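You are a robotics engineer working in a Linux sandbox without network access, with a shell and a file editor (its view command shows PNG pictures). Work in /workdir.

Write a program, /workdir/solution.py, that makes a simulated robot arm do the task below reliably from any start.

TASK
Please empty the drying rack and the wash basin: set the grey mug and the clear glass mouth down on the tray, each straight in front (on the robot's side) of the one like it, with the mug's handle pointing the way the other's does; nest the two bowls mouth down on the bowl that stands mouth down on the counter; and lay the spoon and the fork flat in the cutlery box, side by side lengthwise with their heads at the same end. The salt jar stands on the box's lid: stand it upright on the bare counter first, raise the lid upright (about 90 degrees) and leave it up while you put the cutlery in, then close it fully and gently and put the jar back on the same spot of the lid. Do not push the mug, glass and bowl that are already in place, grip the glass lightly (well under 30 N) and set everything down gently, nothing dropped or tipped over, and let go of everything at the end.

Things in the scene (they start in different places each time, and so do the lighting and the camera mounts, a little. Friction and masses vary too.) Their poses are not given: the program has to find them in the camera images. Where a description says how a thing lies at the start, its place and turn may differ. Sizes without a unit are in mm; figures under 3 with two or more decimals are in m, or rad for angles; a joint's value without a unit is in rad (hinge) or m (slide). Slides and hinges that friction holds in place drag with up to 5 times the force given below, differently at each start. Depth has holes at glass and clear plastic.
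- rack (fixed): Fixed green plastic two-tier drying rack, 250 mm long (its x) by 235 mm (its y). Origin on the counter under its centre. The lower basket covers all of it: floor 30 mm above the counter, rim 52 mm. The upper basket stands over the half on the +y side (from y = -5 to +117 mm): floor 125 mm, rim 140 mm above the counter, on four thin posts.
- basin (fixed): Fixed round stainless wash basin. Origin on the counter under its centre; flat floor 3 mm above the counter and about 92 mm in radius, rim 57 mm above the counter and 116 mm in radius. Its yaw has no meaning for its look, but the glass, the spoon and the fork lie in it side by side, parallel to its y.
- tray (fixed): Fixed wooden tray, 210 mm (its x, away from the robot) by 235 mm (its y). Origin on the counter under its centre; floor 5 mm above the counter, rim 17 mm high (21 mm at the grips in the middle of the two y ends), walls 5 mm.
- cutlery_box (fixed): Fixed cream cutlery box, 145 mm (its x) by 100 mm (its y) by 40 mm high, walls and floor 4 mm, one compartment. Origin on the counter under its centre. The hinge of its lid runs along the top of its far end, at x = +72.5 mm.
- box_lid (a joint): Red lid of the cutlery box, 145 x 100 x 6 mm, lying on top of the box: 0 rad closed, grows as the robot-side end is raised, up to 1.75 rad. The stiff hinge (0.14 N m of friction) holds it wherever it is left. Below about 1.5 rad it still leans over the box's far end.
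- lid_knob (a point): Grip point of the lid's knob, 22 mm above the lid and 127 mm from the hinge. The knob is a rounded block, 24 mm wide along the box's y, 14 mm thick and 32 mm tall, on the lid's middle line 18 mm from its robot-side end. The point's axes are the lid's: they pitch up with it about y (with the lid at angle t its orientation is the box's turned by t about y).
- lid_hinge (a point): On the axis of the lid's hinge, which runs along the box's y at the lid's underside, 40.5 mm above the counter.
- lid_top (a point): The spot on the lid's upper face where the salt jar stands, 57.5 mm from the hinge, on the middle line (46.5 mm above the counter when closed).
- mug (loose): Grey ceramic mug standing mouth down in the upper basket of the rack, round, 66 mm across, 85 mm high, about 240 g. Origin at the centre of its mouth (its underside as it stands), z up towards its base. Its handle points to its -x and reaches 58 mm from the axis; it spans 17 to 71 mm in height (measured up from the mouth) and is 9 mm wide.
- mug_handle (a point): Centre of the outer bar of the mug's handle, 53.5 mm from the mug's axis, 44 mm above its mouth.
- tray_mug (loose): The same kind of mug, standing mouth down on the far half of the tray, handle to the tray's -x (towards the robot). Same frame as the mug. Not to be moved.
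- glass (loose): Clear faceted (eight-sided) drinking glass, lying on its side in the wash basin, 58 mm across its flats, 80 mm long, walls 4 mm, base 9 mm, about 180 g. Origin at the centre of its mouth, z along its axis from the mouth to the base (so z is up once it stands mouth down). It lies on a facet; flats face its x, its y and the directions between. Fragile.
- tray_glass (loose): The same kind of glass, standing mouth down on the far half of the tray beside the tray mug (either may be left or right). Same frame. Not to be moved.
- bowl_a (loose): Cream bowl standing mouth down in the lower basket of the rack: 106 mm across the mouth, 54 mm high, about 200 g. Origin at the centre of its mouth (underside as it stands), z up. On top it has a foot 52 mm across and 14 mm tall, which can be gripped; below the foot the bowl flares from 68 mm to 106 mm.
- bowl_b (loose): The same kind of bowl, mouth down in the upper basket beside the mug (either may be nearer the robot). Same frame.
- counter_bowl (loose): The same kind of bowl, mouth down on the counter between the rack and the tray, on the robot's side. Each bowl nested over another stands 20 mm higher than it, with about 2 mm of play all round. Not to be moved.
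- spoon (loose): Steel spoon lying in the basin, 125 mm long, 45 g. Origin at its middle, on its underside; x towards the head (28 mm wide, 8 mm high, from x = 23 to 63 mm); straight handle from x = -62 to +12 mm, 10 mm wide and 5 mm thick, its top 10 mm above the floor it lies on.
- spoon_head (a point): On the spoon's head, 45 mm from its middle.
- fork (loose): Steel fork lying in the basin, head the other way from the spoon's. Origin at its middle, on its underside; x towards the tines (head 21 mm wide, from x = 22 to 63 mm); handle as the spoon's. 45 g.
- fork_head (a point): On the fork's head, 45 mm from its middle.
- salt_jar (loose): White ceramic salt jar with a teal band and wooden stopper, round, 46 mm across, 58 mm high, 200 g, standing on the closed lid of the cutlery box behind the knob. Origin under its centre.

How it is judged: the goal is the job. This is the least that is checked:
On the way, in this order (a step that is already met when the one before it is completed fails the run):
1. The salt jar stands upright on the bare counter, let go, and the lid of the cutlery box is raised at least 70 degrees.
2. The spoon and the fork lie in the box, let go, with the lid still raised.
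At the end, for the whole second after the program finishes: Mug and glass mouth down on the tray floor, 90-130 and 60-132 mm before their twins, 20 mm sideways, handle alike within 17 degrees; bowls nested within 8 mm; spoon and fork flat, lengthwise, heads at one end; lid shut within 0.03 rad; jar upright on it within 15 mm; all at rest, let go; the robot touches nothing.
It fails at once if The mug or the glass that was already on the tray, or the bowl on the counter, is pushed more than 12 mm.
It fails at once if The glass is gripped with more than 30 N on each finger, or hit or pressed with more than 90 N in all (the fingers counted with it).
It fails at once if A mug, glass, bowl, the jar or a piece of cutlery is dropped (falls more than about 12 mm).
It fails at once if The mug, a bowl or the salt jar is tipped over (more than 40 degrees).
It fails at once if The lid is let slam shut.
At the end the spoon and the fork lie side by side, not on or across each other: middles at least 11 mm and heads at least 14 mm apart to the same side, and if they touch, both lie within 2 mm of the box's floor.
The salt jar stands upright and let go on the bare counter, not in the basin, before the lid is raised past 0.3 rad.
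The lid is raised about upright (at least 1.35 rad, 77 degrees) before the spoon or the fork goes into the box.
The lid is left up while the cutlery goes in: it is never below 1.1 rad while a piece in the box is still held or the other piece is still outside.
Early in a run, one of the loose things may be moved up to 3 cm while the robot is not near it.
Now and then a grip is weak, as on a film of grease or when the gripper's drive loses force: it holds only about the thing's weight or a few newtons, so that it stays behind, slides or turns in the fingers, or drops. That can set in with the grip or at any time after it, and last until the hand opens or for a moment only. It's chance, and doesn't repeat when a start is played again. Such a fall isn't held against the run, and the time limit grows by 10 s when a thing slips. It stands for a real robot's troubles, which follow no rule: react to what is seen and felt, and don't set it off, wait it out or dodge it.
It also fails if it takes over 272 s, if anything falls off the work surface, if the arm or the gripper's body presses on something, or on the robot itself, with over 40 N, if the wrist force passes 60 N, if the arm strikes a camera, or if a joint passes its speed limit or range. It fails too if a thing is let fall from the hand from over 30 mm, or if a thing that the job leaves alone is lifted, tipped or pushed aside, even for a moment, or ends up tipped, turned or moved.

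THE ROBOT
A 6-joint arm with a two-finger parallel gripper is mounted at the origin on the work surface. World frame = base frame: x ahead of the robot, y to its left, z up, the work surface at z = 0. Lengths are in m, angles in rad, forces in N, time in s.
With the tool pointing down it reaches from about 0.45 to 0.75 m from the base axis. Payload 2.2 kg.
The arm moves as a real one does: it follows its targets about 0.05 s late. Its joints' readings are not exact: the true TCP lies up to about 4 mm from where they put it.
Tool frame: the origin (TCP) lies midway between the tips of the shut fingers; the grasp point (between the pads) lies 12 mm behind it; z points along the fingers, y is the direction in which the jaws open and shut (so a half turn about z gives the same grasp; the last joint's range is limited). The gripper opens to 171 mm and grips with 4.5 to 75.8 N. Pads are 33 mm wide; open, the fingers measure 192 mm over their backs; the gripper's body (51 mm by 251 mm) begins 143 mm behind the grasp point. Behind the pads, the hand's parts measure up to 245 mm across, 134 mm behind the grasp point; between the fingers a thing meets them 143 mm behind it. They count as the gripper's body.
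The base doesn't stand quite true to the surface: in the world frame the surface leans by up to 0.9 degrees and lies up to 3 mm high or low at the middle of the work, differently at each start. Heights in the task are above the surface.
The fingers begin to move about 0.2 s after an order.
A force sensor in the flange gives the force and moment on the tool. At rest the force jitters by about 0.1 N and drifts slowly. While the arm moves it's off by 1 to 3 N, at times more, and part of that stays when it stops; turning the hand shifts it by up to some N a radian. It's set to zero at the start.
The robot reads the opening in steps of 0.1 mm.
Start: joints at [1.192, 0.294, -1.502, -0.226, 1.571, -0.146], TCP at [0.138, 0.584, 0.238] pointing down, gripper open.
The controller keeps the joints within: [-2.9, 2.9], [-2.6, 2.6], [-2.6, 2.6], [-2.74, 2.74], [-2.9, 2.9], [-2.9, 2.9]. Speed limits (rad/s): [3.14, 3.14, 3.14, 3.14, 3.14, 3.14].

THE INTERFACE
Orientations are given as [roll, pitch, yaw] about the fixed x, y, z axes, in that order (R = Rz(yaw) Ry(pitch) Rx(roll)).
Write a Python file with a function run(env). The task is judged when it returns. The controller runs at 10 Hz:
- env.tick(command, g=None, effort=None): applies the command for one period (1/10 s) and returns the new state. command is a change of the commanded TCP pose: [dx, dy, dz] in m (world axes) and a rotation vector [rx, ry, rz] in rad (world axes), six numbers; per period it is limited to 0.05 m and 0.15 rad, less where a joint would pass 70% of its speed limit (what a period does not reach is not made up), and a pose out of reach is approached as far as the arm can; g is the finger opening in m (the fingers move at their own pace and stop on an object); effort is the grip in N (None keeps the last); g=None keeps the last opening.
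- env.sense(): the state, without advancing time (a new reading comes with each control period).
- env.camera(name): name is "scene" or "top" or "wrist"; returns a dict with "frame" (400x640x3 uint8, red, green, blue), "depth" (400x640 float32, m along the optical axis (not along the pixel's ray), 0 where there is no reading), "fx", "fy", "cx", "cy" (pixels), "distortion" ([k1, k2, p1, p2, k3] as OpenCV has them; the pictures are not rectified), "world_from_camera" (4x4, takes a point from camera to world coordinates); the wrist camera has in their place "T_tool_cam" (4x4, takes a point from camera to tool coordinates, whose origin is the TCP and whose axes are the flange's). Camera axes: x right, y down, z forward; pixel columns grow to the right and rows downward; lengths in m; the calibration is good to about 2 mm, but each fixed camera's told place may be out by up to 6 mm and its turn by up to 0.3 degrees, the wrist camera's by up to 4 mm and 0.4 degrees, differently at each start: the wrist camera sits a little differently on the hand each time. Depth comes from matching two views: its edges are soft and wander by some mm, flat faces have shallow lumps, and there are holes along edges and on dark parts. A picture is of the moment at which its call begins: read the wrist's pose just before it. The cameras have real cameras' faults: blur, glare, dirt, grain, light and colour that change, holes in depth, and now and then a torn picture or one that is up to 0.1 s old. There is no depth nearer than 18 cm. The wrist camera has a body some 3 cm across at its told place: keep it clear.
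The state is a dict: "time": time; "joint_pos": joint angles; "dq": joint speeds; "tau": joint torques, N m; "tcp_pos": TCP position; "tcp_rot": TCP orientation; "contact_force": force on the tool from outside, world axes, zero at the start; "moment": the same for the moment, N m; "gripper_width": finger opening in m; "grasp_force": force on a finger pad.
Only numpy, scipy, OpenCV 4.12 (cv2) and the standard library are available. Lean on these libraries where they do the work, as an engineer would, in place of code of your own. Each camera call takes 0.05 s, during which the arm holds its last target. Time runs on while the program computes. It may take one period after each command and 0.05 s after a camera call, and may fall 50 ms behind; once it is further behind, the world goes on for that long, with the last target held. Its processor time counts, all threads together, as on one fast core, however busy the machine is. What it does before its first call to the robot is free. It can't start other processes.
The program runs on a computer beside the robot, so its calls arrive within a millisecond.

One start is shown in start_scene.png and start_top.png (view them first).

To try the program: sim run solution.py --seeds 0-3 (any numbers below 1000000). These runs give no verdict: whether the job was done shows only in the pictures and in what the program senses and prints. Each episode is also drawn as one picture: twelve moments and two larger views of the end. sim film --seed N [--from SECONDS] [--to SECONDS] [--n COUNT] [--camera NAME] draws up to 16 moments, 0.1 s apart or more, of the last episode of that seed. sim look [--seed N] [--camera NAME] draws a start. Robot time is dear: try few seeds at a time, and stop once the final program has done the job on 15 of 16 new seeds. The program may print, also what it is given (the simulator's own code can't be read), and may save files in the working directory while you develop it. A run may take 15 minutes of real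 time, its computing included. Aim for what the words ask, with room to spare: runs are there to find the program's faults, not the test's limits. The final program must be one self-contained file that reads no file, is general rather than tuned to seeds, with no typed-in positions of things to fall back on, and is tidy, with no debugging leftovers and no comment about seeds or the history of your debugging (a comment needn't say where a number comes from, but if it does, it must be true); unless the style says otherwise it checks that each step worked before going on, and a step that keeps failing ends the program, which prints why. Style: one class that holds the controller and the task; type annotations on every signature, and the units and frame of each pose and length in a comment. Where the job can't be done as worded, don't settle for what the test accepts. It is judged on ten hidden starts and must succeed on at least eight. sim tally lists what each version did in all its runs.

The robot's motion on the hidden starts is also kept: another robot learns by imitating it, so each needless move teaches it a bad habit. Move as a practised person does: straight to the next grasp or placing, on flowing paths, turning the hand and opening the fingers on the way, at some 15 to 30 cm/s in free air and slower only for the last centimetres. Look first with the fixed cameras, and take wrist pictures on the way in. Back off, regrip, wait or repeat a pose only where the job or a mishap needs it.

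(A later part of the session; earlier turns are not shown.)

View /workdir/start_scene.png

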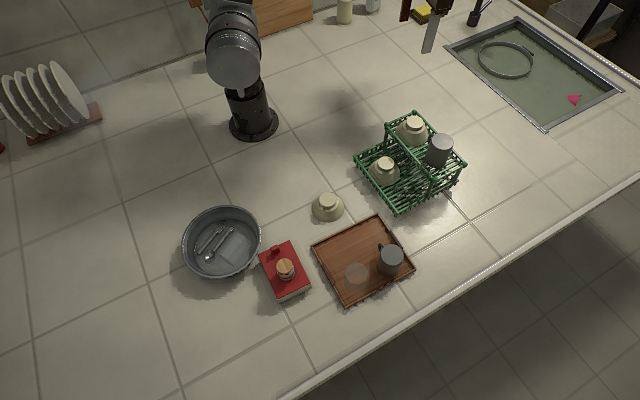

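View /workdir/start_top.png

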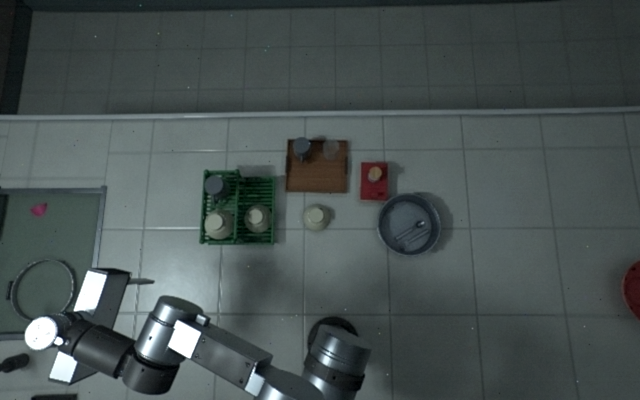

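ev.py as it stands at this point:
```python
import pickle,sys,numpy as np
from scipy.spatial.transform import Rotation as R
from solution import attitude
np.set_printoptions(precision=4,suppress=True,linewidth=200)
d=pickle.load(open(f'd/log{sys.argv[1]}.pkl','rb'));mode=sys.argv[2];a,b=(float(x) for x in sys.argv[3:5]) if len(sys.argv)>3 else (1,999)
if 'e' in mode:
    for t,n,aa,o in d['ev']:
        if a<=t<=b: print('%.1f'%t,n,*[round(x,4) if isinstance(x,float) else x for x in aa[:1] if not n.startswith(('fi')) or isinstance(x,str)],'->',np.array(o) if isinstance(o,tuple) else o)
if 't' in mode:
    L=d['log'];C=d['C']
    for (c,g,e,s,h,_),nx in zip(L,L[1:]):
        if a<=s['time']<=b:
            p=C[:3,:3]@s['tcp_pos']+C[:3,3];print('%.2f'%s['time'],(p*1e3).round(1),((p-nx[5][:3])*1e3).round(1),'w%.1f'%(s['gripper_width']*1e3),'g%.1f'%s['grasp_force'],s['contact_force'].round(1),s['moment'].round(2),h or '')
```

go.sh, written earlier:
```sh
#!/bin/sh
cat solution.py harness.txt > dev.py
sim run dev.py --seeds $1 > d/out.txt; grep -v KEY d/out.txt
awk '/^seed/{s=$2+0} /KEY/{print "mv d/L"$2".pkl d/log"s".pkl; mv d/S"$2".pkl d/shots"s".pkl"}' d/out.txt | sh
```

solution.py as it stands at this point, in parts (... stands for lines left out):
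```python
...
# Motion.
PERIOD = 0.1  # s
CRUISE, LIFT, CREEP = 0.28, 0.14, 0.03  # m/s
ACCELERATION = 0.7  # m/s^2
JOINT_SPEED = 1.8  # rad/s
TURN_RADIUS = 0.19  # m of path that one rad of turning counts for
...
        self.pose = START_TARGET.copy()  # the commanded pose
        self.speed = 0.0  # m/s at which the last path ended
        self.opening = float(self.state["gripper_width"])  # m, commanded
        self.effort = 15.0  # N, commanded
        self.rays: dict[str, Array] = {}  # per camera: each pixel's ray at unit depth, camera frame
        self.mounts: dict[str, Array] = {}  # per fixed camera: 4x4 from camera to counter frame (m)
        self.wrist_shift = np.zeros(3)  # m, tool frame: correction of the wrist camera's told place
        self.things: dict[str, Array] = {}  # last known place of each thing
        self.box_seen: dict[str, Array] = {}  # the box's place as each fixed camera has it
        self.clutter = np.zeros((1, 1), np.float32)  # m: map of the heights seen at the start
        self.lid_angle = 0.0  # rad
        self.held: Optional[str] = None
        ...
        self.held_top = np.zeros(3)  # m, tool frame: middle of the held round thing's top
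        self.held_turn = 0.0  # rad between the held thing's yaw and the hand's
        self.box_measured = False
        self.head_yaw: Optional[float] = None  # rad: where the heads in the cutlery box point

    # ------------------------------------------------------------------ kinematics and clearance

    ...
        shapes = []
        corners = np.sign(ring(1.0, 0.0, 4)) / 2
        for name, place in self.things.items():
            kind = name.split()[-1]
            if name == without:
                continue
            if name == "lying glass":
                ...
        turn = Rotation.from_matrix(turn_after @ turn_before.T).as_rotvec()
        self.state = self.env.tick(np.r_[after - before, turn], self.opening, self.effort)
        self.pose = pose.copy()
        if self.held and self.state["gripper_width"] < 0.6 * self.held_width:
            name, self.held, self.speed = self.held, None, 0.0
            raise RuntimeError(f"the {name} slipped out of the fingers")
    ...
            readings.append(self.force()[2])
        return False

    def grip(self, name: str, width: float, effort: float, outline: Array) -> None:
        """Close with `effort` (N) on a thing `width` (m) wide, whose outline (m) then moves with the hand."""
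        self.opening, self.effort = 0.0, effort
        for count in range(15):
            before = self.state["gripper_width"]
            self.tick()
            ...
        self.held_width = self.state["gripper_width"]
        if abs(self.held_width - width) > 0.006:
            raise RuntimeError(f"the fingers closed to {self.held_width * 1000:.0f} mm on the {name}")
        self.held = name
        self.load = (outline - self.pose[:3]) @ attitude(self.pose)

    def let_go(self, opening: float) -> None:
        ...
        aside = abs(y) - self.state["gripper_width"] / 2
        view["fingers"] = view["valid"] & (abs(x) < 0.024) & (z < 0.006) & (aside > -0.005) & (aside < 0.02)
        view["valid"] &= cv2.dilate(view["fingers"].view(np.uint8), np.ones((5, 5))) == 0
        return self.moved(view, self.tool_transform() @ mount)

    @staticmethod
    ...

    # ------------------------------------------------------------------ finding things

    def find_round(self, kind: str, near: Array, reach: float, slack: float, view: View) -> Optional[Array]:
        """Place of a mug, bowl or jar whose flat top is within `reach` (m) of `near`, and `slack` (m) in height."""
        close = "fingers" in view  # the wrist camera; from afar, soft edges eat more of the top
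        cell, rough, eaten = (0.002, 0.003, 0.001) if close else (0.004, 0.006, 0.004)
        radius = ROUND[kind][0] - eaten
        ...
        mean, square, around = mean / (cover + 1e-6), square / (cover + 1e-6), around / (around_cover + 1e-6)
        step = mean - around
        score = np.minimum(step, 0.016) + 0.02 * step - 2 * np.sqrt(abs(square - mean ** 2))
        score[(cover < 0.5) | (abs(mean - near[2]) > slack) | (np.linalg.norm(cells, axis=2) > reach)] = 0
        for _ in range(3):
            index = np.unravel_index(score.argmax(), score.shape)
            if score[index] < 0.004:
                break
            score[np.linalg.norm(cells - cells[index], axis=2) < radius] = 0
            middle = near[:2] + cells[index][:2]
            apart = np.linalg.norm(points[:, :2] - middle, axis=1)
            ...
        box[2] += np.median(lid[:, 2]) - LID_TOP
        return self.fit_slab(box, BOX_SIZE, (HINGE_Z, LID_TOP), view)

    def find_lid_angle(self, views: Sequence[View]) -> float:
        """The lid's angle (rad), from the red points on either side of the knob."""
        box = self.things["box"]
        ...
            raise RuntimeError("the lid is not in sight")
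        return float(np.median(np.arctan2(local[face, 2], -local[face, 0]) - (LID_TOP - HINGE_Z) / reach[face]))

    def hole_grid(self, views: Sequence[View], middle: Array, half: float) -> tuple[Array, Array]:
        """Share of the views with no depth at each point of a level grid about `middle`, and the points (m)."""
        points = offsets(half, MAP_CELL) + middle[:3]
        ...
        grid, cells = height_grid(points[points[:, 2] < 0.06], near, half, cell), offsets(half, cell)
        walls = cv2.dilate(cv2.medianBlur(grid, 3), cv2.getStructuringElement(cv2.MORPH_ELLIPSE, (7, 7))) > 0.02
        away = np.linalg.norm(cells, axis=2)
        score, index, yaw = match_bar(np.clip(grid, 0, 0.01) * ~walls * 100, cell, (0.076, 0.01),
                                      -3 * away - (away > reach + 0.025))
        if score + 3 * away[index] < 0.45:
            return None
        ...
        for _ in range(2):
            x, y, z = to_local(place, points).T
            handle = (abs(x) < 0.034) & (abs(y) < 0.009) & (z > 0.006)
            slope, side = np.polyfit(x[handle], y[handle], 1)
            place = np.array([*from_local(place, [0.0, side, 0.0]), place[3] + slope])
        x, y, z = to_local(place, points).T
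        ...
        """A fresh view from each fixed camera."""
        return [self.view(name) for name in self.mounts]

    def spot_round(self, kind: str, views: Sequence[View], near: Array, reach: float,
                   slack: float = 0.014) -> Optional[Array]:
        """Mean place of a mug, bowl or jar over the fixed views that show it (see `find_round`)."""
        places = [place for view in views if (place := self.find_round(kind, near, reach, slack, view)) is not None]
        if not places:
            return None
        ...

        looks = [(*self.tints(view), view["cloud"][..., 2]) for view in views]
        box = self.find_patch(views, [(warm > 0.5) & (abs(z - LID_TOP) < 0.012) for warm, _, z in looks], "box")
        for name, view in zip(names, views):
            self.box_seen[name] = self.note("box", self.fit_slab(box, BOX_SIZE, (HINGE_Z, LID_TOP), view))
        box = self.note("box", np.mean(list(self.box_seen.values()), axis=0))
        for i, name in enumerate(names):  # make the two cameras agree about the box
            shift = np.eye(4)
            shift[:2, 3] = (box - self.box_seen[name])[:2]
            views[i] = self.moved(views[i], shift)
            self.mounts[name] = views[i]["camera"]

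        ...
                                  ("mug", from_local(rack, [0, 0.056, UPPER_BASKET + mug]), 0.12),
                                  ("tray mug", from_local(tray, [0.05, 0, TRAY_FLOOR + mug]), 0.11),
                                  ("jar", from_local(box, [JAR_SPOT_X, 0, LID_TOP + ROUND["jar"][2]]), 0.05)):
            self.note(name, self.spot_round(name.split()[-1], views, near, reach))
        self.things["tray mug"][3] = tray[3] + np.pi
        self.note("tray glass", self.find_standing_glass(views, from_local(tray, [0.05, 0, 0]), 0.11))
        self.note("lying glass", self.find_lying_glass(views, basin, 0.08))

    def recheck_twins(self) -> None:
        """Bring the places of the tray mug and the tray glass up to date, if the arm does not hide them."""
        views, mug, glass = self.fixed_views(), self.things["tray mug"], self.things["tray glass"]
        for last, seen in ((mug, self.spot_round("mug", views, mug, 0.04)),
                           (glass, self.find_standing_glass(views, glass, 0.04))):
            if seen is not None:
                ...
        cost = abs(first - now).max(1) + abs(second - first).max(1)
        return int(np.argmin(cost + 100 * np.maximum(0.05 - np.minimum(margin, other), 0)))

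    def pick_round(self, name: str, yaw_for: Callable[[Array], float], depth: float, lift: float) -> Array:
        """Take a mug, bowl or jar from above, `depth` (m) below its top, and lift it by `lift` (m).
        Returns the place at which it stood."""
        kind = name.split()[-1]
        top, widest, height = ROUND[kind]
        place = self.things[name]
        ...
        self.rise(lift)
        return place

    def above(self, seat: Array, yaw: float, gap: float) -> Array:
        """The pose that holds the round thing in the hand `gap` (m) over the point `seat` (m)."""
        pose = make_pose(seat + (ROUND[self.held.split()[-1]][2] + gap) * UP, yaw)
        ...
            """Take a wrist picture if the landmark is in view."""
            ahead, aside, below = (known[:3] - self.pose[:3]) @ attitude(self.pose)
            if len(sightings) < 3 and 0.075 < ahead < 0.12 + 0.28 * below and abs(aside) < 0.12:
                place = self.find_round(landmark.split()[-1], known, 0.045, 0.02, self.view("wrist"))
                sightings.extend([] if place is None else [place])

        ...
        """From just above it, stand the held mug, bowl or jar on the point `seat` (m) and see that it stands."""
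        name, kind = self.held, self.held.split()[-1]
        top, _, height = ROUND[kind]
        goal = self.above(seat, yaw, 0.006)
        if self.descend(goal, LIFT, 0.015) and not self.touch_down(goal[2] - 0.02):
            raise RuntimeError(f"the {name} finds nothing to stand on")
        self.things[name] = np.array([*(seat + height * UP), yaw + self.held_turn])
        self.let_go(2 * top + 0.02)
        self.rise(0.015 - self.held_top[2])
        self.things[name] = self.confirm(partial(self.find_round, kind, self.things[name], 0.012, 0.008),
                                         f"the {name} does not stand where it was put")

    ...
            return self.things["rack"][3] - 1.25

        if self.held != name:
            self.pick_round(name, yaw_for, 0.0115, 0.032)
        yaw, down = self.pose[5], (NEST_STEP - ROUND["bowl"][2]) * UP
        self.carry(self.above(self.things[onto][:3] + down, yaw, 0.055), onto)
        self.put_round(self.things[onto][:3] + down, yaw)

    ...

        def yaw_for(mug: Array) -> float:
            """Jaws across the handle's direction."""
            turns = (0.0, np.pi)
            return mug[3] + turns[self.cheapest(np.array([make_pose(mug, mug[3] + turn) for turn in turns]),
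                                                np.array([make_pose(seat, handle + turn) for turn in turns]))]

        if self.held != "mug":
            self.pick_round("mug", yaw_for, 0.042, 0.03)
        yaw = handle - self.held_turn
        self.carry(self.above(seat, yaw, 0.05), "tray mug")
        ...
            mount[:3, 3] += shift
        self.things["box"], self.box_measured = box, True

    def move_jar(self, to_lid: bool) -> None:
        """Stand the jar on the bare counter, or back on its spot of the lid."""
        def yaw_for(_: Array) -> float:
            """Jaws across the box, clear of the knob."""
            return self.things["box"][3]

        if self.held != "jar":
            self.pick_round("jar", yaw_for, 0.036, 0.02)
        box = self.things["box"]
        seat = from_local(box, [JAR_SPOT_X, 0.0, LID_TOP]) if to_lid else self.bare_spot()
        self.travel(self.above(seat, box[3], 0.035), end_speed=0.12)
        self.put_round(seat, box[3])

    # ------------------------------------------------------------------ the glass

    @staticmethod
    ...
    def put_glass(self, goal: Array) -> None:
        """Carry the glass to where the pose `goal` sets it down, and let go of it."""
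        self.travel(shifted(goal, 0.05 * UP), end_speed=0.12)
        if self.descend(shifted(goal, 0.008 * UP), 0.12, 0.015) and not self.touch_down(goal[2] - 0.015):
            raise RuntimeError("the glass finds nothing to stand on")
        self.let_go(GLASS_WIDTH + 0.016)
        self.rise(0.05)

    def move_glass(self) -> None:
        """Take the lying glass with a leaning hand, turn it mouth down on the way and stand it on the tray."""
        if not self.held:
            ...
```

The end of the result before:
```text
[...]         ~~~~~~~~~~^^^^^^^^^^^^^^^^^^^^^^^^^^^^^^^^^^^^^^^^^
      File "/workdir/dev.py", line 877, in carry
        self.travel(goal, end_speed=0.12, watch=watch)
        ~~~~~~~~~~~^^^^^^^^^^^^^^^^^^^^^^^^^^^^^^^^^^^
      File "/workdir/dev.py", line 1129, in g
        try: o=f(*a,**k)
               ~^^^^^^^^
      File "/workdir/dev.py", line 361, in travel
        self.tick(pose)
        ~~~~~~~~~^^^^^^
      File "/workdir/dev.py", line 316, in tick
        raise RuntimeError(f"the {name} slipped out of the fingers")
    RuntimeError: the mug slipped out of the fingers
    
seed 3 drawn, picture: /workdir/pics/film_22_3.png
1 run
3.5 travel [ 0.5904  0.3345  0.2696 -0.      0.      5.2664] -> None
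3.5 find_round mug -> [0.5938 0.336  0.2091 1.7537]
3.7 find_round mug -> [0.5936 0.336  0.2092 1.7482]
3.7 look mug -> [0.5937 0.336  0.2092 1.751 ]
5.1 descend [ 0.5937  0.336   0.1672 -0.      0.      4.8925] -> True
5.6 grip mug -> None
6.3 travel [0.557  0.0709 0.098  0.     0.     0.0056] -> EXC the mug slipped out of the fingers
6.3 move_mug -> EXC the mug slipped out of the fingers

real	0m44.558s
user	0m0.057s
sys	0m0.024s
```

```bash
cd /workdir; python3 ev.py 3 t 0 9
```

View /workdir/pics/film_22_3.png

```text
0.73 [139.9 578.1 238.2] [-2.3 -6.1 -9.6] w171.4 g0.0 [-0.2 -0.8 -3.8] [-0.09  0.05 -0.  ] 
0.83 [141.9 579.4 248.2] [-3.5 -3.  -9.8] w171.4 g0.0 [-1.3  1.9 -3.4] [-0.    0.11  0.01] 
0.93 [148.4 578.1 262.7] [-6.   0.7 -7.2] w163.6 g0.0 [-2.   0.1 -0.4] [ 0.03  0.18 -0.01] 
1.03 [160.6 571.5 274.8] [-8.7  2.4 -6.1] w151.4 g0.0 [-2.2  1.  -2.6] [ 0.02  0.16 -0.  ] 
1.13 [177.8 562.4 285.2] [-9.   3.1 -4.2] w138.9 g0.0 [-0.4  0.8 -1. ] [ 0.01  0.07 -0.01] 
1.23 [196.  552.3 292.6] [-8.7  2.9 -3.2] w126.1 g0.0 [-0.7  0.7  0.9] [-0.01  0.01 -0.01] 
1.33 [213.9 542.1 297.9] [-8.9  2.8 -2.9] w117.5 g0.0 [-0.2 -1.2  0.4] [-0.01  0.03 -0.  ] 
1.43 [232.  531.9 302.2] [-9.   2.8 -2.6] w116.2 g0.0 [ 1.  -0.3  0.9] [-0.01  0.03 -0.01] 
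1.53 [250.1 521.8 305.7] [-9.   2.8 -2.3] w116.0 g0.0 [-0.6 -2.5 -1. ] [-0.02  0.03 -0.  ] 
1.63 [268.4 511.7 308.5] [-9.1  2.9 -2. ] w116.0 g0.0 [-0.8 -1.9  0.2] [-0.01  0.02 -0.01] 
1.73 [286.6 501.5 310.8] [-9.2  2.9 -1.8] w116.0 g0.0 [ 2.7 -2.6  1.1] [-0.02  0.01 -0.01] 
1.83 [304.8 491.2 312.7] [-9.3  2.8 -1.4] w116.0 g0.0 [ 0.  -3.9 -0.6] [-0.05  0.03 -0.02] 
1.93 [323.3 481.3 315.1] [-9.2  3.1 -0.3] w116.0 g0.0 [ 0.4 -3.6 -0.5] [-0.03  0.04 -0.01] 
2.03 [341.5 471.  315.8] [-9.3  3.1 -0.2] w116.0 g0.0 [-1.7 -1.2  0.1] [-0.03  0.02 -0.02] 
2.13 [359.8 460.8 316.2] [-9.4  3.1 -0.2] w116.0 g0.0 [-0.8 -3.   0.3] [-0.04  0.04 -0.02] 
2.23 [378.2 450.7 316.4] [-9.5  3.2 -0.1] w116.0 g0.0 [ 0.2 -2.7  0.5] [-0.03  0.04 -0.02] 
2.33 [396.5 440.5 316.2] [-9.5  3.3  0. ] w116.0 g0.0 [ 0.7 -0.8 -0.5] [-0.04  0.03 -0.01] 
2.43 [414.8 430.3 315.5] [-9.5  3.3  0.1] w116.0 g0.0 [-0.1 -3.1  1.8] [-0.03  0.03 -0.01] 
2.53 [433.2 420.2 314.6] [-9.6  3.4  0.2] w116.0 g0.0 [-0.9 -3.   0.6] [-0.05  0.04 -0.02] 
2.63 [451.5 410.  313.2] [-9.6  3.5  0.3] w116.0 g0.0 [ 1.8 -2.5 -2.4] [-0.05  0.04 -0.03] 
2.73 [469.8 399.9 311.4] [-9.6  3.5  0.4] w116.0 g0.0 [ 0.8 -1.8  0.2] [-0.04  0.04 -0.02] 
2.83 [488.1 389.7 309.2] [-9.6  3.6  0.5] w116.0 g0.0 [-0.1 -2.5  0.7] [-0.06  0.03 -0.02] 
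2.93 [506.4 379.6 306.4] [-9.6  3.6  0.7] w116.0 g0.0 [-1.2 -3.  -1.1] [-0.05  0.04 -0.02] 
3.03 [524.6 369.4 302.8] [-9.6  3.6  1. ] w116.0 g0.0 [-1.6 -3.7 -1.1] [-0.05  0.03 -0.02] 
3.13 [542.4 359.2 298.1] [-9.9  3.4  1.1] w116.0 g0.0 [-2.  -3.  -0.6] [-0.06  0.04 -0.03] 
3.23 [560.1 349.3 292.3] [-9.1  3.   1.6] w116.0 g0.0 [-0.9 -4.1 -0.2] [-0.07  0.01 -0.03] 
3.33 [575.3 340.4 284.7] [-6.6  1.   1.3] w116.0 g0.0 [ 0.7 -5.8 -0.8] [-0.17 -0.05 -0.02] 
3.43 [584.8 334.8 276.4] [-4.1 -0.6  0.9] w116.0 g0.0 [-2.3 -4.2 -0.6] [-0.2   0.   -0.02] 
3.53 [589.5 332.9 270. ] [-0.9 -1.6  0.5] w116.0 g0.0 [-0.9 -4.1 -1.1] [-0.19 -0.03 -0.03] 
3.68 [590.1 334.1 267.7] [-0.3 -0.5  1.1] w116.0 g0.0 [-1.1 -3.9 -0.1] [-0.08  0.06 -0.02] 
3.83 [591.1 334.6 265.5] [0.6 0.  4.6] w116.0 g0.0 [-1.2 -2.8  0.1] [-0.07  0.06 -0.03] 
3.93 [591.7 334.9 259.4] [0.7 0.2 6.3] w116.0 g0.0 [-0.6 -2.8  1.2] [-0.05  0.06 -0.02] 
4.03 [590.9 334.5 249.6] [-0.5 -0.5  3.2] w108.2 g0.0 [-1.4 -4.4 -1.1] [-0.09  0.08 -0.04] 
4.13 [591.5 334.9 243.3] [-0.4 -0.3  2.9] w96.0 g0.0 [-1.  -3.3 -1.3] [-0.06  0.07 -0.02] 
4.23 [592.5 335.2 238.1] [-0.  -0.2  3.5] w87.4 g0.0 [-0.5 -3.  -0.8] [-0.07  0.06 -0.02] 
4.33 [593.1 335.6 232.1] [ 0.  -0.1  3.9] w86.1 g0.0 [-2.5 -5.4 -1. ] [-0.08  0.07 -0.03] 
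4.43 [593.8 335.9 225.4] [ 0.3 -0.   5.1] w86.0 g0.0 [-2.2 -3.3  0.7] [-0.05  0.05 -0.02] 
4.53 [594.8 336.3 216.4] [1.  0.3 8. ] w86.0 g0.0 [-2.6 -2.7 -0.4] [-0.05  0.05 -0.02] 
4.63 [594.2 336.2 202.7] [0.4 0.2 7.2] w86.0 g0.0 [-2.9 -2.3 -0.5] [-0.06  0.07 -0.01] 
4.73 [593.1 335.8 189.2] [-0.6 -0.2  4.1] w86.0 g0.0 [-1.7 -2.7 -2.4] [-0.07  0.1  -0.02] 
4.83 [593.2 335.9 180.4] [-0.5 -0.1  2.7] w86.0 g0.0 [-2.2 -1.9 -1.8] [-0.07  0.08 -0.02] 
4.93 [593.9 336.2 175.2] [0.2 0.1 2.8] w86.0 g0.0 [-1.7 -3.2 -1.6] [-0.06  0.06 -0.02] 
5.03 [593.8 336.2 171.1] [0.1 0.2 1.6] w86.0 g0.0 [-1.2 -3.3 -2. ] [-0.07  0.08 -0.01] 
5.13 [594.2 336.2 169.1] [0.5 0.2 1.9] w86.0 g0.0 [-1.1 -3.4 -0.6] [-0.06  0.07 -0.02] 
5.23 [594.  336.  167.5] [ 0.3 -0.   0.3] w86.0 g0.0 [-2.1 -3.2 -1.7] [-0.06  0.1  -0.02] 
5.33 [594.5 336.1 168.1] [0.7 0.1 1. ] w86.0 g0.0 [-1.4 -2.8  0. ] [-0.06  0.06 -0.02] 
5.43 [594.2 335.9 167.5] [ 0.4 -0.1  0.4] w78.2 g0.0 [-1.7 -3.2 -0.9] [-0.06  0.08 -0.01] 
5.53 [594.3 336.  168. ] [ 0.6 -0.   0.8] w66.0 g0.0 [-2.4 -2.5 -1.5] [-0.02  0.19 -0.01] 
5.63 [594.5 335.9 168. ] [ 0.7 -0.1  0.8] w65.7 g16.0 [-1.4 -3.2  0.2] [-0.05  0.14  0.  ] 
5.73 [594.  335.7 168. ] [ 0.2 -0.3 -1.8] w65.7 g16.0 [-0.9 -2.9  0.1] [ 0.02 -0.18 -0.01] mug
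5.83 [592.1 334.9 170.1] [-1.6 -1.1 -6.5] w65.8 g14.3 [-2.  -3.7 -4.6] [-0.08  0.04 -0.01] mug
5.93 [593.2 335.4 180.6] [-0.6 -0.6 -6. ] w65.8 g14.3 [-1.9 -2.1 -1.9] [-0.07  0.13 -0.01] mug
6.03 [594.7 335.9 194. ] [ 0.9 -0.1 -3.2] w65.7 g14.3 [-2.6 -3.3 -1.5] [-0.05  0.1  -0.01] mug
6.13 [593.6 334.1 204.8] [ 0.6  3.6 -5.1] w65.3 g14.2 [-1.9 -2.6 -3.2] [ 0.15  0.1  -0.01] mug
6.23 [593.7 325.2 217.6] [2.7 8.9 0. ] w47.2 g0.0 [-3.9 -1.6  1.1] [ 0.09  0.1  -0.01] mug
```

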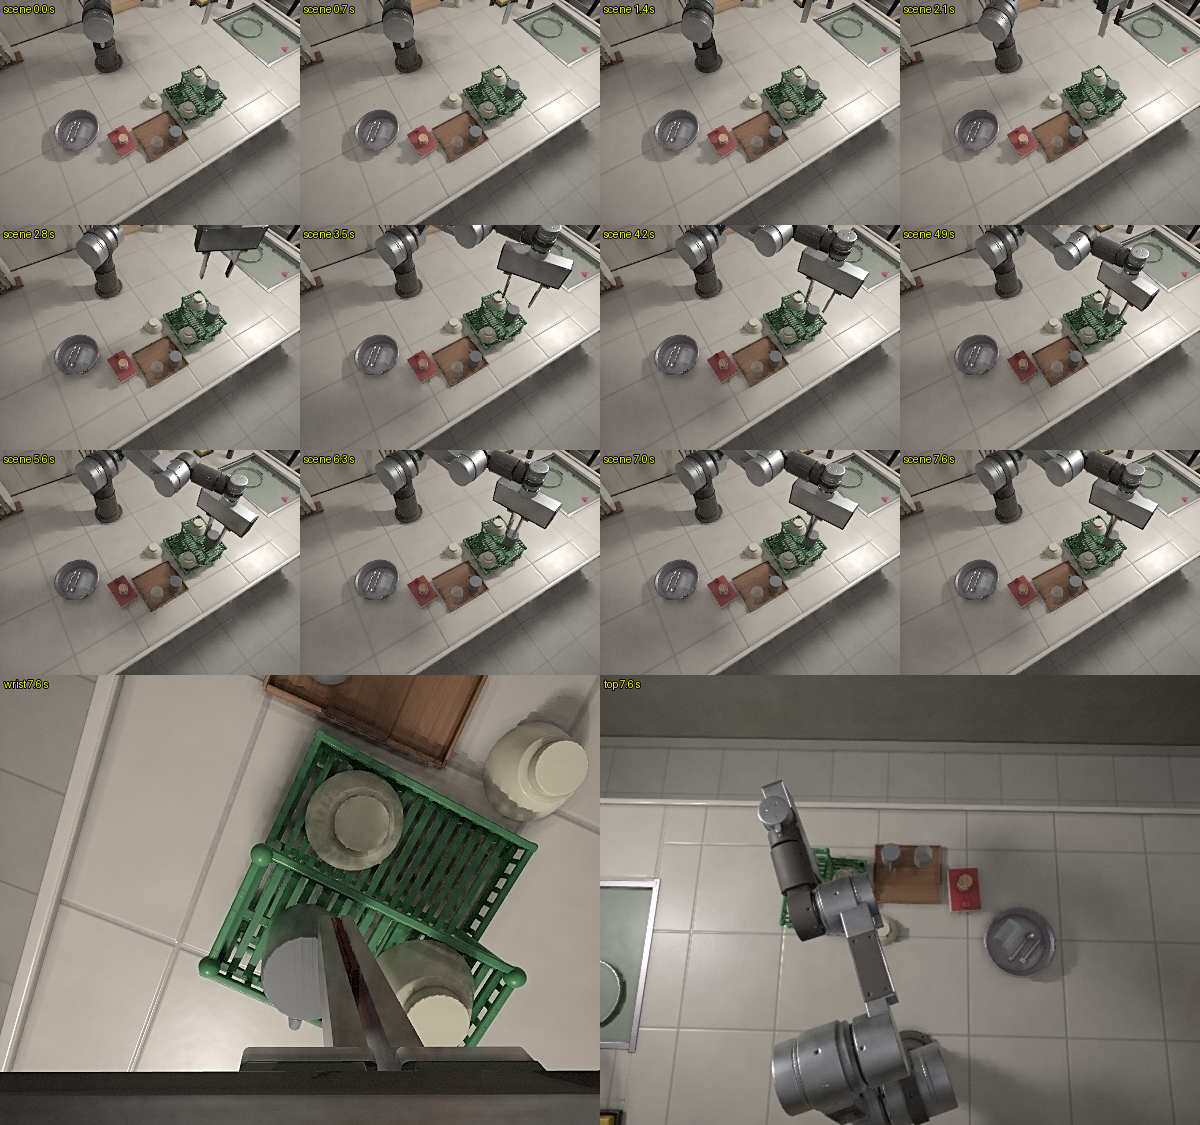

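```bash
cd /workdir; cat > ed.py <<'E'
s=open('solution.py').read()
def rep(a,b):
    global s
    assert s.count(a)==1,(s.count(a),a)
    s=s.replace(a,b)
def span(a,b,new):
    global s
    i=s.index(a);j=s.index(b,i);s=s[:i]+new+s[j:]
def save(): open('solution.py','w').write(s)
E
python3 - <<'E'
from ed import *
rep("ACCELERATION = 0.7","ACCELERATION = 0.55")
rep('''    def find_round(self, kind: str,''','''    def find_round(self, name: str,''')
rep('''        close = "fingers" in view  #''','''        kind = name.split()[-1]
        close = "fingers" in view  #''')
rep('''> reach)] = 0
        for _ in range(3):''','''> reach)] = 0
        for other, place in self.things.items():
            if other != name and other.split()[-1] in ROUND:
                score[(np.linalg.norm(cells[..., :2] + near[:2] - place[:2], axis=2) < 0.03)
                      & (abs(mean - place[2]) < 0.008)] = 0
        for _ in range(3):''')
rep("def spot_round(self, kind: str","def spot_round(self, name: str")
rep("self.find_round(kind, near","self.find_round(name, near")
rep("self.spot_round(name.split()[-1], ","self.spot_round(name, ")
rep('self.spot_round("mug", views','self.spot_round("tray mug", views')
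span("    def find_lid_angle(","    def hole_grid(",'''    def find_lid_angle(self, view: View) -> Optional[Array]:
        """The lid's angle (rad), from the red points between the hinge and the knob."""
        box, hinge = self.things["box"], [HINGE_X, 0.0, HINGE_Z]
        x, y, z = (to_local(box, self.points_near(view, box, 0.14, self.tints(view)[0] > 0.45)) - hinge).T
        reach = np.hypot(x, z)
        face = (abs(y) < 0.04) & (reach > 0.05) & (reach < 0.113) & (z > -0.005)
        if face.sum() < 40:
            return None
        angles, eye = np.arctan2(z[face], -x[face]), to_local(box, view["camera"][:3, 3]) - hinge
        upper_face = np.arctan2(eye[2], -eye[0]) > np.median(angles)
        return np.median(angles - upper_face * (LID_TOP - HINGE_Z) / reach[face])

''')
rep('''        score, index, yaw = match_bar(np.clip(grid, 0, 0.01) * ~walls * 100, cell, (0.076, 0.01),
                                      -3 * away - (away > reach + 0.025))''','''        barred = away > reach + 0.025
        for laid in self.laid:
            barred |= (abs(to_local(laid, cells + near[:3])[..., :2]) < [0.06, 0.01]).all(2)
        score, index, yaw = match_bar(np.clip(grid, 0, 0.01) * ~walls * 100, cell, (0.076, 0.01), -3 * away - barred)''')
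rep('''            slope, side = np.polyfit''','''            if handle.sum() < 60:
                return None
            slope, side = np.polyfit''')
rep('''        self.head_yaw: Optional[float] = None  # rad: where the heads in the cutlery box point
''','''        self.glass_plan: Optional[tuple[float, ...]] = None  # rad, see `plan_glass`
        self.next_piece = np.zeros(4)  # the place around which the next piece of cutlery is looked for
        self.laid: list[Array] = []  # places of the pieces in the box
        self.head_yaw = 0.0  # rad: where the heads point in the box
        self.lost: Optional[Array] = None  # m: where the hand was when the thing in work went astray
        self.wrist_view: View = {}  # the latest one
''')
rep('''        return self.moved(view, self.tool_transform() @ mount)''','''        self.wrist_view = self.moved(view, self.tool_transform() @ mount)
        return self.wrist_view''')
rep('''        self.box_seen: dict[str, Array] = {}  # the box's place as each fixed camera has it
''','')
span("        for name, view in zip(names, views):\n            self.box_seen","            views[i] =",'''        boxes = [self.note("box", self.fit_slab(box, BOX_SIZE, (HINGE_Z, LID_TOP), view)) for view in views]
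        box = self.note("box", np.mean(boxes, axis=0))
        for i, name in enumerate(names):  # make the two cameras agree about the box
            shift = np.eye(4)
            shift[:2, 3] = (box - boxes[i])[:2]
''')
rep('''        self.note("lying glass", self.find_lying_glass(views, basin, 0.08))''','''        glass = self.note("lying glass", self.find_lying_glass(views, basin, 0.08))
        self.next_piece = np.array([*basin[:3], glass[3]])''')
rep('''        self.opening, self.effort = 0.0, effort
''','''        self.free_opening, self.opening, self.effort = self.opening, 0.0, effort
''')
rep('''        self.effort = 15.0''','''        self.free_opening = self.opening  # m: the opening before the latest grip
        self.effort = 15.0''')
rep('''        self.held = name
''','''        if self.state["grasp_force"] < 0.5 * effort:
            self.tick()
            if self.state["grasp_force"] < 0.5 * effort:
                raise RuntimeError(f"the grip on the {name} is weak")
        self.held = name
''')
rep("0.6 * self.held_width","max(0.5 * self.held_width, self.held_width - 0.012)")
span("    def pick_round(","    def above(",'''    def half_turn(self, pick: Array, put: Array) -> float:
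        """Whether to add 0 or pi (rad) to the yaws of two places, to take a thing from one to the other."""
        turns = (0.0, np.pi)
        return turns[self.cheapest(*(np.array([make_pose(end, end[3] + turn) for turn in turns])
                                     for end in (pick, put)))]

    def pick_round(self, name: str, yaw_for: Callable[[Array], float], depth: float, lift: float) -> None:
        """Take a mug, bowl or jar from above, `depth` (m) below its top, and lift it by `lift` (m)."""
        kind = name.split()[-1]
        top, widest, height = ROUND[kind]
        if self.lost is not None:
            seen = self.find_round(name, self.lost, 0.13, 1.0, self.view("wrist"))
            self.note(name, self.spot_round(name, self.fixed_views(), self.lost, 0.3, 1.0) if seen is None else seen)
        place, self.lost = self.things[name], None
        self.opening = 2 * top + 0.05
        self.travel(make_pose(place[:3] + 0.06 * UP, yaw_for(place)))
        if name == "jar" and not self.box_measured:
            self.measure_box()
        place = self.things[name] = self.look(partial(self.find_round, name, place, 0.05, 0.016), name)
        grasp = make_pose(place, yaw_for(place))
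        slope = fit_plane(self.points_near(self.wrist_view, place, 0.6 * top), place, 0.002)[:2]
        if np.linalg.norm(slope) > 0.12:  # it has come to rest askew
            grasp[3:5] = np.arctan([slope[1], -slope[0]])
        self.opening = 2 * top + 0.02
        if not self.descend(shifted(grasp, depth * attitude(grasp)[:, 2]), LIFT):
            raise RuntimeError(f"the fingers met something on the way to the {name}")
        outline = [ring(widest, -height)] + [np.array([[0.058, 0.0, 0.017 - height]])] * (kind == "mug")
        self.grip(name, 2 * top, 20.0, from_local(place, np.vstack(outline)))
        self.held_top, self.held_turn = -depth * UP, place[3] - self.pose[5]
        taken_at = self.pose
        self.rise(lift)
        slid = self.feel_slide()
        if slid > 0.005:
            self.speed = 0.0
            self.set_down(shifted(taken_at, min(slid, lift - 0.008) * UP))
            self.let_go(self.free_opening)
            raise RuntimeError(f"the {name} slides in the fingers")

    def feel_slide(self) -> float:
        """How far (m) the held round thing has slid along the fingers since it was last looked at."""
        view = self.view("wrist")
        between = cv2.inRange(view["in_tool"], (-0.012, -0.012, -0.06), (0.012, 0.012, 0.01))
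        tops = view["in_tool"][(between > 0) & view["valid"], 2]
        slid = float(np.median(tops) - self.held_top[2]) if len(tops) > 100 else 0.0
        if slid > 0.003:
            self.held_top[2] += slid
        return slid

''')
rep("self.find_round(landmark.split()[-1], known","self.find_round(landmark, known")
rep('''        goal = self.above(seat, yaw, 0.006)
        if self.descend(goal, LIFT, 0.015) and not self.touch_down(goal[2] - 0.02):
            raise RuntimeError(f"the {name} finds nothing to stand on")
''','''        self.feel_slide()
        self.set_down(self.above(seat, yaw, 0.0))
''')
rep("partial(self.find_round, kind, self.things[name]","partial(self.find_round, name, self.things[name]")
rep('''    def grip(self''','''    def set_down(self, goal: Array) -> None:
        """Lower the held thing until it is borne, which should be at about the pose `goal`."""
        if self.descend(shifted(goal, 0.006 * UP), LIFT, 0.015) and not self.touch_down(goal[2] - 0.016):
            raise RuntimeError(f"the {self.held} finds nothing to rest on")

    def grip(self''')
rep('''        if self.descend(shifted(goal, 0.008 * UP), 0.12, 0.015) and not self.touch_down(goal[2] - 0.015):
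            raise RuntimeError("the glass finds nothing to stand on")
''','''        self.set_down(goal)
''')
span("            turns = (0.0, np.pi)\n            return mug[3]",'''
        if self.held != "mug"''','''            return mug[3] + self.half_turn(mug, np.r_[seat, handle])
''')
span("    def move_jar(","    # ------------------------------------------------------------------ the glass",'''    def move_jar(self, to_lid: bool) -> None:
        """Stand the jar on the bare counter, or back on its spot of the lid."""
        def yaw_for(jar: Array) -> float:
            """Jaws across the box, clear of the knob."""
            return self.things["box"][3] + self.half_turn(np.r_[jar[:3], self.things["box"][3]], self.things["box"])

        if self.held != "jar":
            self.pick_round("jar", yaw_for, 0.036, 0.025)
        seat = from_local(self.things["box"], [JAR_SPOT_X, 0.0, LID_TOP]) if to_lid else self.bare_spot()
        self.travel(self.above(seat, self.pose[5], 0.035), end_speed=0.12)
        self.put_round(seat, self.pose[5])

''')
span("    def move_glass(","\n\ndef run(",'''    def turn_glass_round(self) -> None:
        """Lay the glass the other way round, for when the arm cannot lean towards its base."""
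        glass = self.things["lying glass"]
        turn = self.half_turn(glass, glass + [0.0, 0.0, 0.0, np.pi])
        self.pick_glass(0.0, turn, 0.0)
        self.put_glass(self.glass_pick_pose(0.0, turn + np.pi) - np.r_[2 * GLASS_GRIP * heading(glass[3]), 0, 0, 0])
        self.things["lying glass"][3] += np.pi

    def check_glass(self, seat: Array) -> None:
        """See that no fixed camera gets depth through the place of a glass that stands on `seat` (m)."""
        points = np.array([ring(0.018, z) for z in (0.02, 0.05, 0.07)]) + seat
        for view in self.fixed_views():
            expected = (points - view["camera"][:3, 3]) @ view["camera"][:3, 2]
            if np.mean(self.sample(view, view["depth"], points) > expected) > 0.2:
                raise RuntimeError("the glass does not stand where it was put")

    def move_glass(self) -> None:
        """Take the lying glass with a leaning hand, turn it mouth down on the way and stand it on the tray."""
        if not self.held:
            if self.lost is not None:
                self.note("lying glass", self.find_lying_glass(self.fixed_views(), self.lost, 0.2))
                self.lost = None
            self.glass_plan = self.plan_glass(self.tray_spot("tray glass"))
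            if self.glass_plan is None:
                self.turn_glass_round()
                self.glass_plan = self.plan_glass(self.tray_spot("tray glass"))
        if self.glass_plan is None:
            raise RuntimeError("the arm cannot turn the glass over from where it lies")
        tilt, turn, ease, lean = self.glass_plan
        if not self.held:
            self.pick_glass(tilt, turn, ease)
        seat = self.tray_spot("tray glass")
        self.put_glass(self.glass_grasp(seat + (GLASS_LENGTH / 2 + GLASS_GRIP) * UP, lean, np.pi / 2 - tilt,
                                        turn + np.pi))
        self.check_glass(seat)
        del self.things["lying glass"]
        self.things["glass"] = np.array([*(seat + GLASS_LENGTH * UP), 0.0])

    # ------------------------------------------------------------------ the lid and the cutlery

    def swing_lid(self, goal: float) -> None:
        """Take the knob from above and lead it round the hinge to the angle `goal` (rad); it turns in the pads."""
        def knob_pose(angle: float) -> Array:
            """The pose that holds the knob with the lid at `angle` (rad)."""
            return make_pose(self.knob_point(angle) - 0.009 * UP, yaw)

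        if self.lost is not None:
            self.lid_angle, self.lost = float(self.confirm(self.find_lid_angle, "the lid is not in sight")), None
        start, yaw = self.lid_angle, self.things["box"][3]
        yaw += self.half_turn(np.r_[self.knob_point(start), yaw], np.r_[self.knob_point(goal), yaw])
        self.opening = 0.046
        self.travel(shifted(knob_pose(start), 0.045 * UP), end_speed=0.12)
        if not self.descend(knob_pose(start), 0.12):
            raise RuntimeError("the fingers met something on the way to the knob")
        self.grip("knob", 0.024, 20.0, np.zeros((0, 3)))
        angles = np.linspace(start, max(goal, min(0.04, start - 0.005)), 40)
        path = self.unwound(np.array([knob_pose(angle) for angle in angles]))
        for pose in self.timed(path, np.minimum(0.15, CREEP + 0.4 * abs(angles)), 0.0):
            self.tick(pose)
        if goal == 0.0:
            self.touch_down(knob_pose(-0.06)[2])
        self.let_go(0.046)
        self.lid_angle = float(self.confirm(self.find_lid_angle, "the lid is not in sight"))
        if abs(self.lid_angle - goal) > (0.12 if goal else 0.02):
            raise RuntimeError(f"the lid stopped at {self.lid_angle:.2f} rad")
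        self.rise(0.035)

    def check_piece(self, place: Array, view: View) -> Optional[Array]:
        """The place given, if a wrist view shows a piece of cutlery lying flat there."""
        x, y, z = to_local(place, self.points_near(view, place, 0.08)).T
        strip = z[(abs(x) < 0.055) & (abs(y) < 0.014) & (z < 0.045)]
        return place if len(strip) > 100 and 0.003 < np.ptp(np.percentile(strip, [5, 95])) < 0.015 else None

    def move_piece(self, side: float) -> None:
        """Lay the next piece of cutlery lengthwise in the box, `side` (m) along the box's y from its middle."""
        box, basin = self.things["box"], self.things["basin"]

        def choose(piece: Array) -> tuple[float, float]:
            """The hand's turn (rad) from the piece's heading, and the heading for its head in the box."""
            heads = (self.head_yaw,) if self.laid else (box[3], box[3] + np.pi)
            ways = [(turn, head) for turn in (0.0, np.pi) for head in heads]
            return ways[self.cheapest(np.array([make_pose(piece, piece[3] + turn) for turn, _ in ways]),
                                      np.array([make_pose(box, head + turn) for turn, head in ways]))]

        if not self.held:
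            if self.lost is not None:
                self.next_piece = self.confirm(partial(self.find_piece, self.lost, 0.12), "the cutlery is not in sight")
            piece, self.lost = self.next_piece, None
            self.opening = 0.09
            self.travel(make_pose(piece[:3] + 0.1 * UP, piece[3] + choose(piece)[0]))
            piece = self.next_piece = self.look(partial(self.find_piece, piece, 0.05), "cutlery")
            self.held_turn, self.head_yaw = choose(piece)
            self.opening = 0.024
            if not self.descend(make_pose(from_local(piece, [PIECE_GRIP, 0, 0.0025]), piece[3] + self.held_turn), LIFT):
                raise RuntimeError("the fingers met something on the way to the cutlery")
            ends = np.sign(ring(1.0, 0.0, 4)) * [0.063, 0.014, 0.0]
            self.grip("piece", 0.010, 16.0, from_local(piece, np.vstack([ends, ends / 2])))
            self.rise(0.03)
        place = np.array([*from_local(box, [0.0, side, BOX_FLOOR]), self.head_yaw])
        goal = make_pose(from_local(place, [PIECE_GRIP, 0.0, 0.0025]), self.head_yaw + self.held_turn)
        self.travel(shifted(goal, 0.06 * UP), end_speed=0.1)
        self.set_down(goal)
        self.let_go(0.021)
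        self.rise(0.05)
        self.laid.append(self.confirm(partial(self.check_piece, place), "the cutlery does not lie flat in the box"))
        self.next_piece = np.array([*(2 * basin[:2] - self.glass_start[:2]), basin[2], self.next_piece[3] + np.pi])

    # ------------------------------------------------------------------ the job

    def recover(self) -> None:
        """After a mishap, free the fingers and go up far enough to see what lies below."""
        self.speed = 0.0
        if self.held == "knob":
            self.held = None
        if self.held:
            self.rise(0.04)
            return
        self.lost = self.pose[:3].copy()
        self.let_go(self.opening or self.free_opening)
        room = self.headroom(self.pose[None], ring(0.05, 0.0), self.obstacle_map(0.02, None))[0].min()
        self.rise(float(np.clip(0.015 - room, 0.01, 0.1)))
        self.opening = 0.15
        self.travel(make_pose(self.pose[:3] + 0.05 * UP, self.pose[5]), end_speed=0.0)
        while self.state["gripper_width"] < 0.13:
            self.tick()

    def work(self) -> None:
        """Do the steps in order, each with a few tries."""
        steps = [("survey the counter", self.survey),
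                 ("move the mug", self.move_mug),
                 ("nest the upper bowl", partial(self.nest_bowl, "upper bowl", "counter bowl")),
                 ("nest the lower bowl", partial(self.nest_bowl, "lower bowl", "upper bowl")),
                 ("take the jar off", partial(self.move_jar, False)),
                 ("move the glass", self.move_glass),
                 ("raise the lid", partial(self.swing_lid, LID_OPEN)),
                 ("lay the first piece", partial(self.move_piece, 0.017)),
                 ("lay the second piece", partial(self.move_piece, -0.017)),
                 ("close the lid", partial(self.swing_lid, 0.0)),
                 ("put the jar back", partial(self.move_jar, True))]
        for title, step in steps:
            for attempt in range(4):
                try:
                    if attempt and step != self.survey:
                        self.recover()
                    step()
                    break
                except RuntimeError as trouble:
                    print(f"{self.state['time']:.1f} s, {title}: {trouble}")
            else:
                print(f"Stopped: could not {title}.")
                return
        self.descend(shifted(self.pose, 0.025 * UP), LIFT)
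        print(f"Done after {self.state['time']:.1f} s.")
''')
rep('''        self.next_piece = np.array([*basin[:3], glass[3]])''','''        self.next_piece, self.glass_start = np.array([*basin[:3], glass[3]]), glass.copy()''')
rep('''            self.pick_round(name, yaw_for, 0.0115, 0.032)
''','''            self.pick_round(name, yaw_for, 0.0115, 0.032)
            self.recheck_twins()
''')
save()
E
time ./go.sh 3; python3 ev.py 3 e
```

```text
seed 3: ran (16.57 s, 0.23 s of it while the program computed)
  peaks (forces smoothed over 0.04 s; joint_speed as a share of its limit): {'wrist_N': 8.8, 'joint_speed': 0.42}
  printed:
    10.5 s, move the mug: the mug's handle points the wrong way
    14.4 s, move the mug: there is no clear path
    14.9 s, move the mug: there is no clear path
    15.3 s, move the mug: there is no clear path
    Stopped: could not move the mug.
seed 3 drawn, picture: /workdir/pics/film_23_3.png
1 run
3.7 travel [ 0.5904  0.3345  0.2696 -0.      0.      5.2664] -> None
3.7 find_round mug -> [0.5935 0.3361 0.2092 1.7402]
3.8 find_round mug -> [0.5939 0.3359 0.2092 1.7557]
3.8 look mug -> [0.5937 0.336  0.2092 1.748 ]
5.3 descend [0.5937 0.336  0.1672 0.     0.     4.8896] -> True
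5.8 grip mug -> None
6.2 feel_slide -> 0.0009737132191658046
7.1 find_round tray mug -> [ 0.6672  0.0729  0.0886 -3.1835]
7.3 find_round tray mug -> [ 0.6671  0.0728  0.0886 -3.1787]
7.4 find_round tray mug -> [ 0.667   0.0728  0.0885 -3.1724]
8.2 travel [0.557  0.0709 0.098  0.     0.     0.0056] -> None
8.2 feel_slide -> 0.0010076506137847926
8.8 descend [0.5591 0.0722 0.054  0.     0.     0.0056] -> True
9.5 touch_down 0.032 -> True
9.9 let_go 0.086 -> None
10.5 find_round mug -> [0.5608 0.0718 0.0881 0.0203]
10.5 move_mug -> EXC the mug's handle points the wrong way
10.7 let_go 0.086 -> None
11.6 travel [ 0.5591  0.0722  0.1619 -0.      0.      0.0056] -> None
11.6 recover -> None
11.6 find_round mug -> [0.5606 0.0721 0.0883 0.0163]
12.2 travel [ 0.5606  0.0721  0.1483 -0.      0.      0.0163] -> None
12.2 find_round mug -> [0.5604 0.072  0.0882 0.0178]
12.4 find_round mug -> [0.5607 0.0721 0.0882 0.0163]
12.4 look mug -> [0.5605 0.0721 0.0882 0.017 ]
13.5 descend [0.5605 0.0721 0.0462 0.     0.     0.017 ] -> True
14.0 grip mug -> None
14.4 feel_slide -> 0.0008354304432868984
14.4 travel [0.5591 0.0722 0.098  0.     0.     3.1472] -> EXC there is no clear path
14.4 move_mug -> EXC there is no clear path
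14.9 recover -> None
14.9 travel [0.5591 0.0722 0.098  0.     0.     3.1472] -> EXC there is no clear path
14.9 move_mug -> EXC there is no clear path
15.3 recover -> None
15.3 travel [0.5591 0.0722 0.098  0.     0.     3.1472] -> EXC there is no clear path
15.3 move_mug -> EXC there is no clear path

real	0m53.425s
user	0m0.075s
sys	0m0.026s
```

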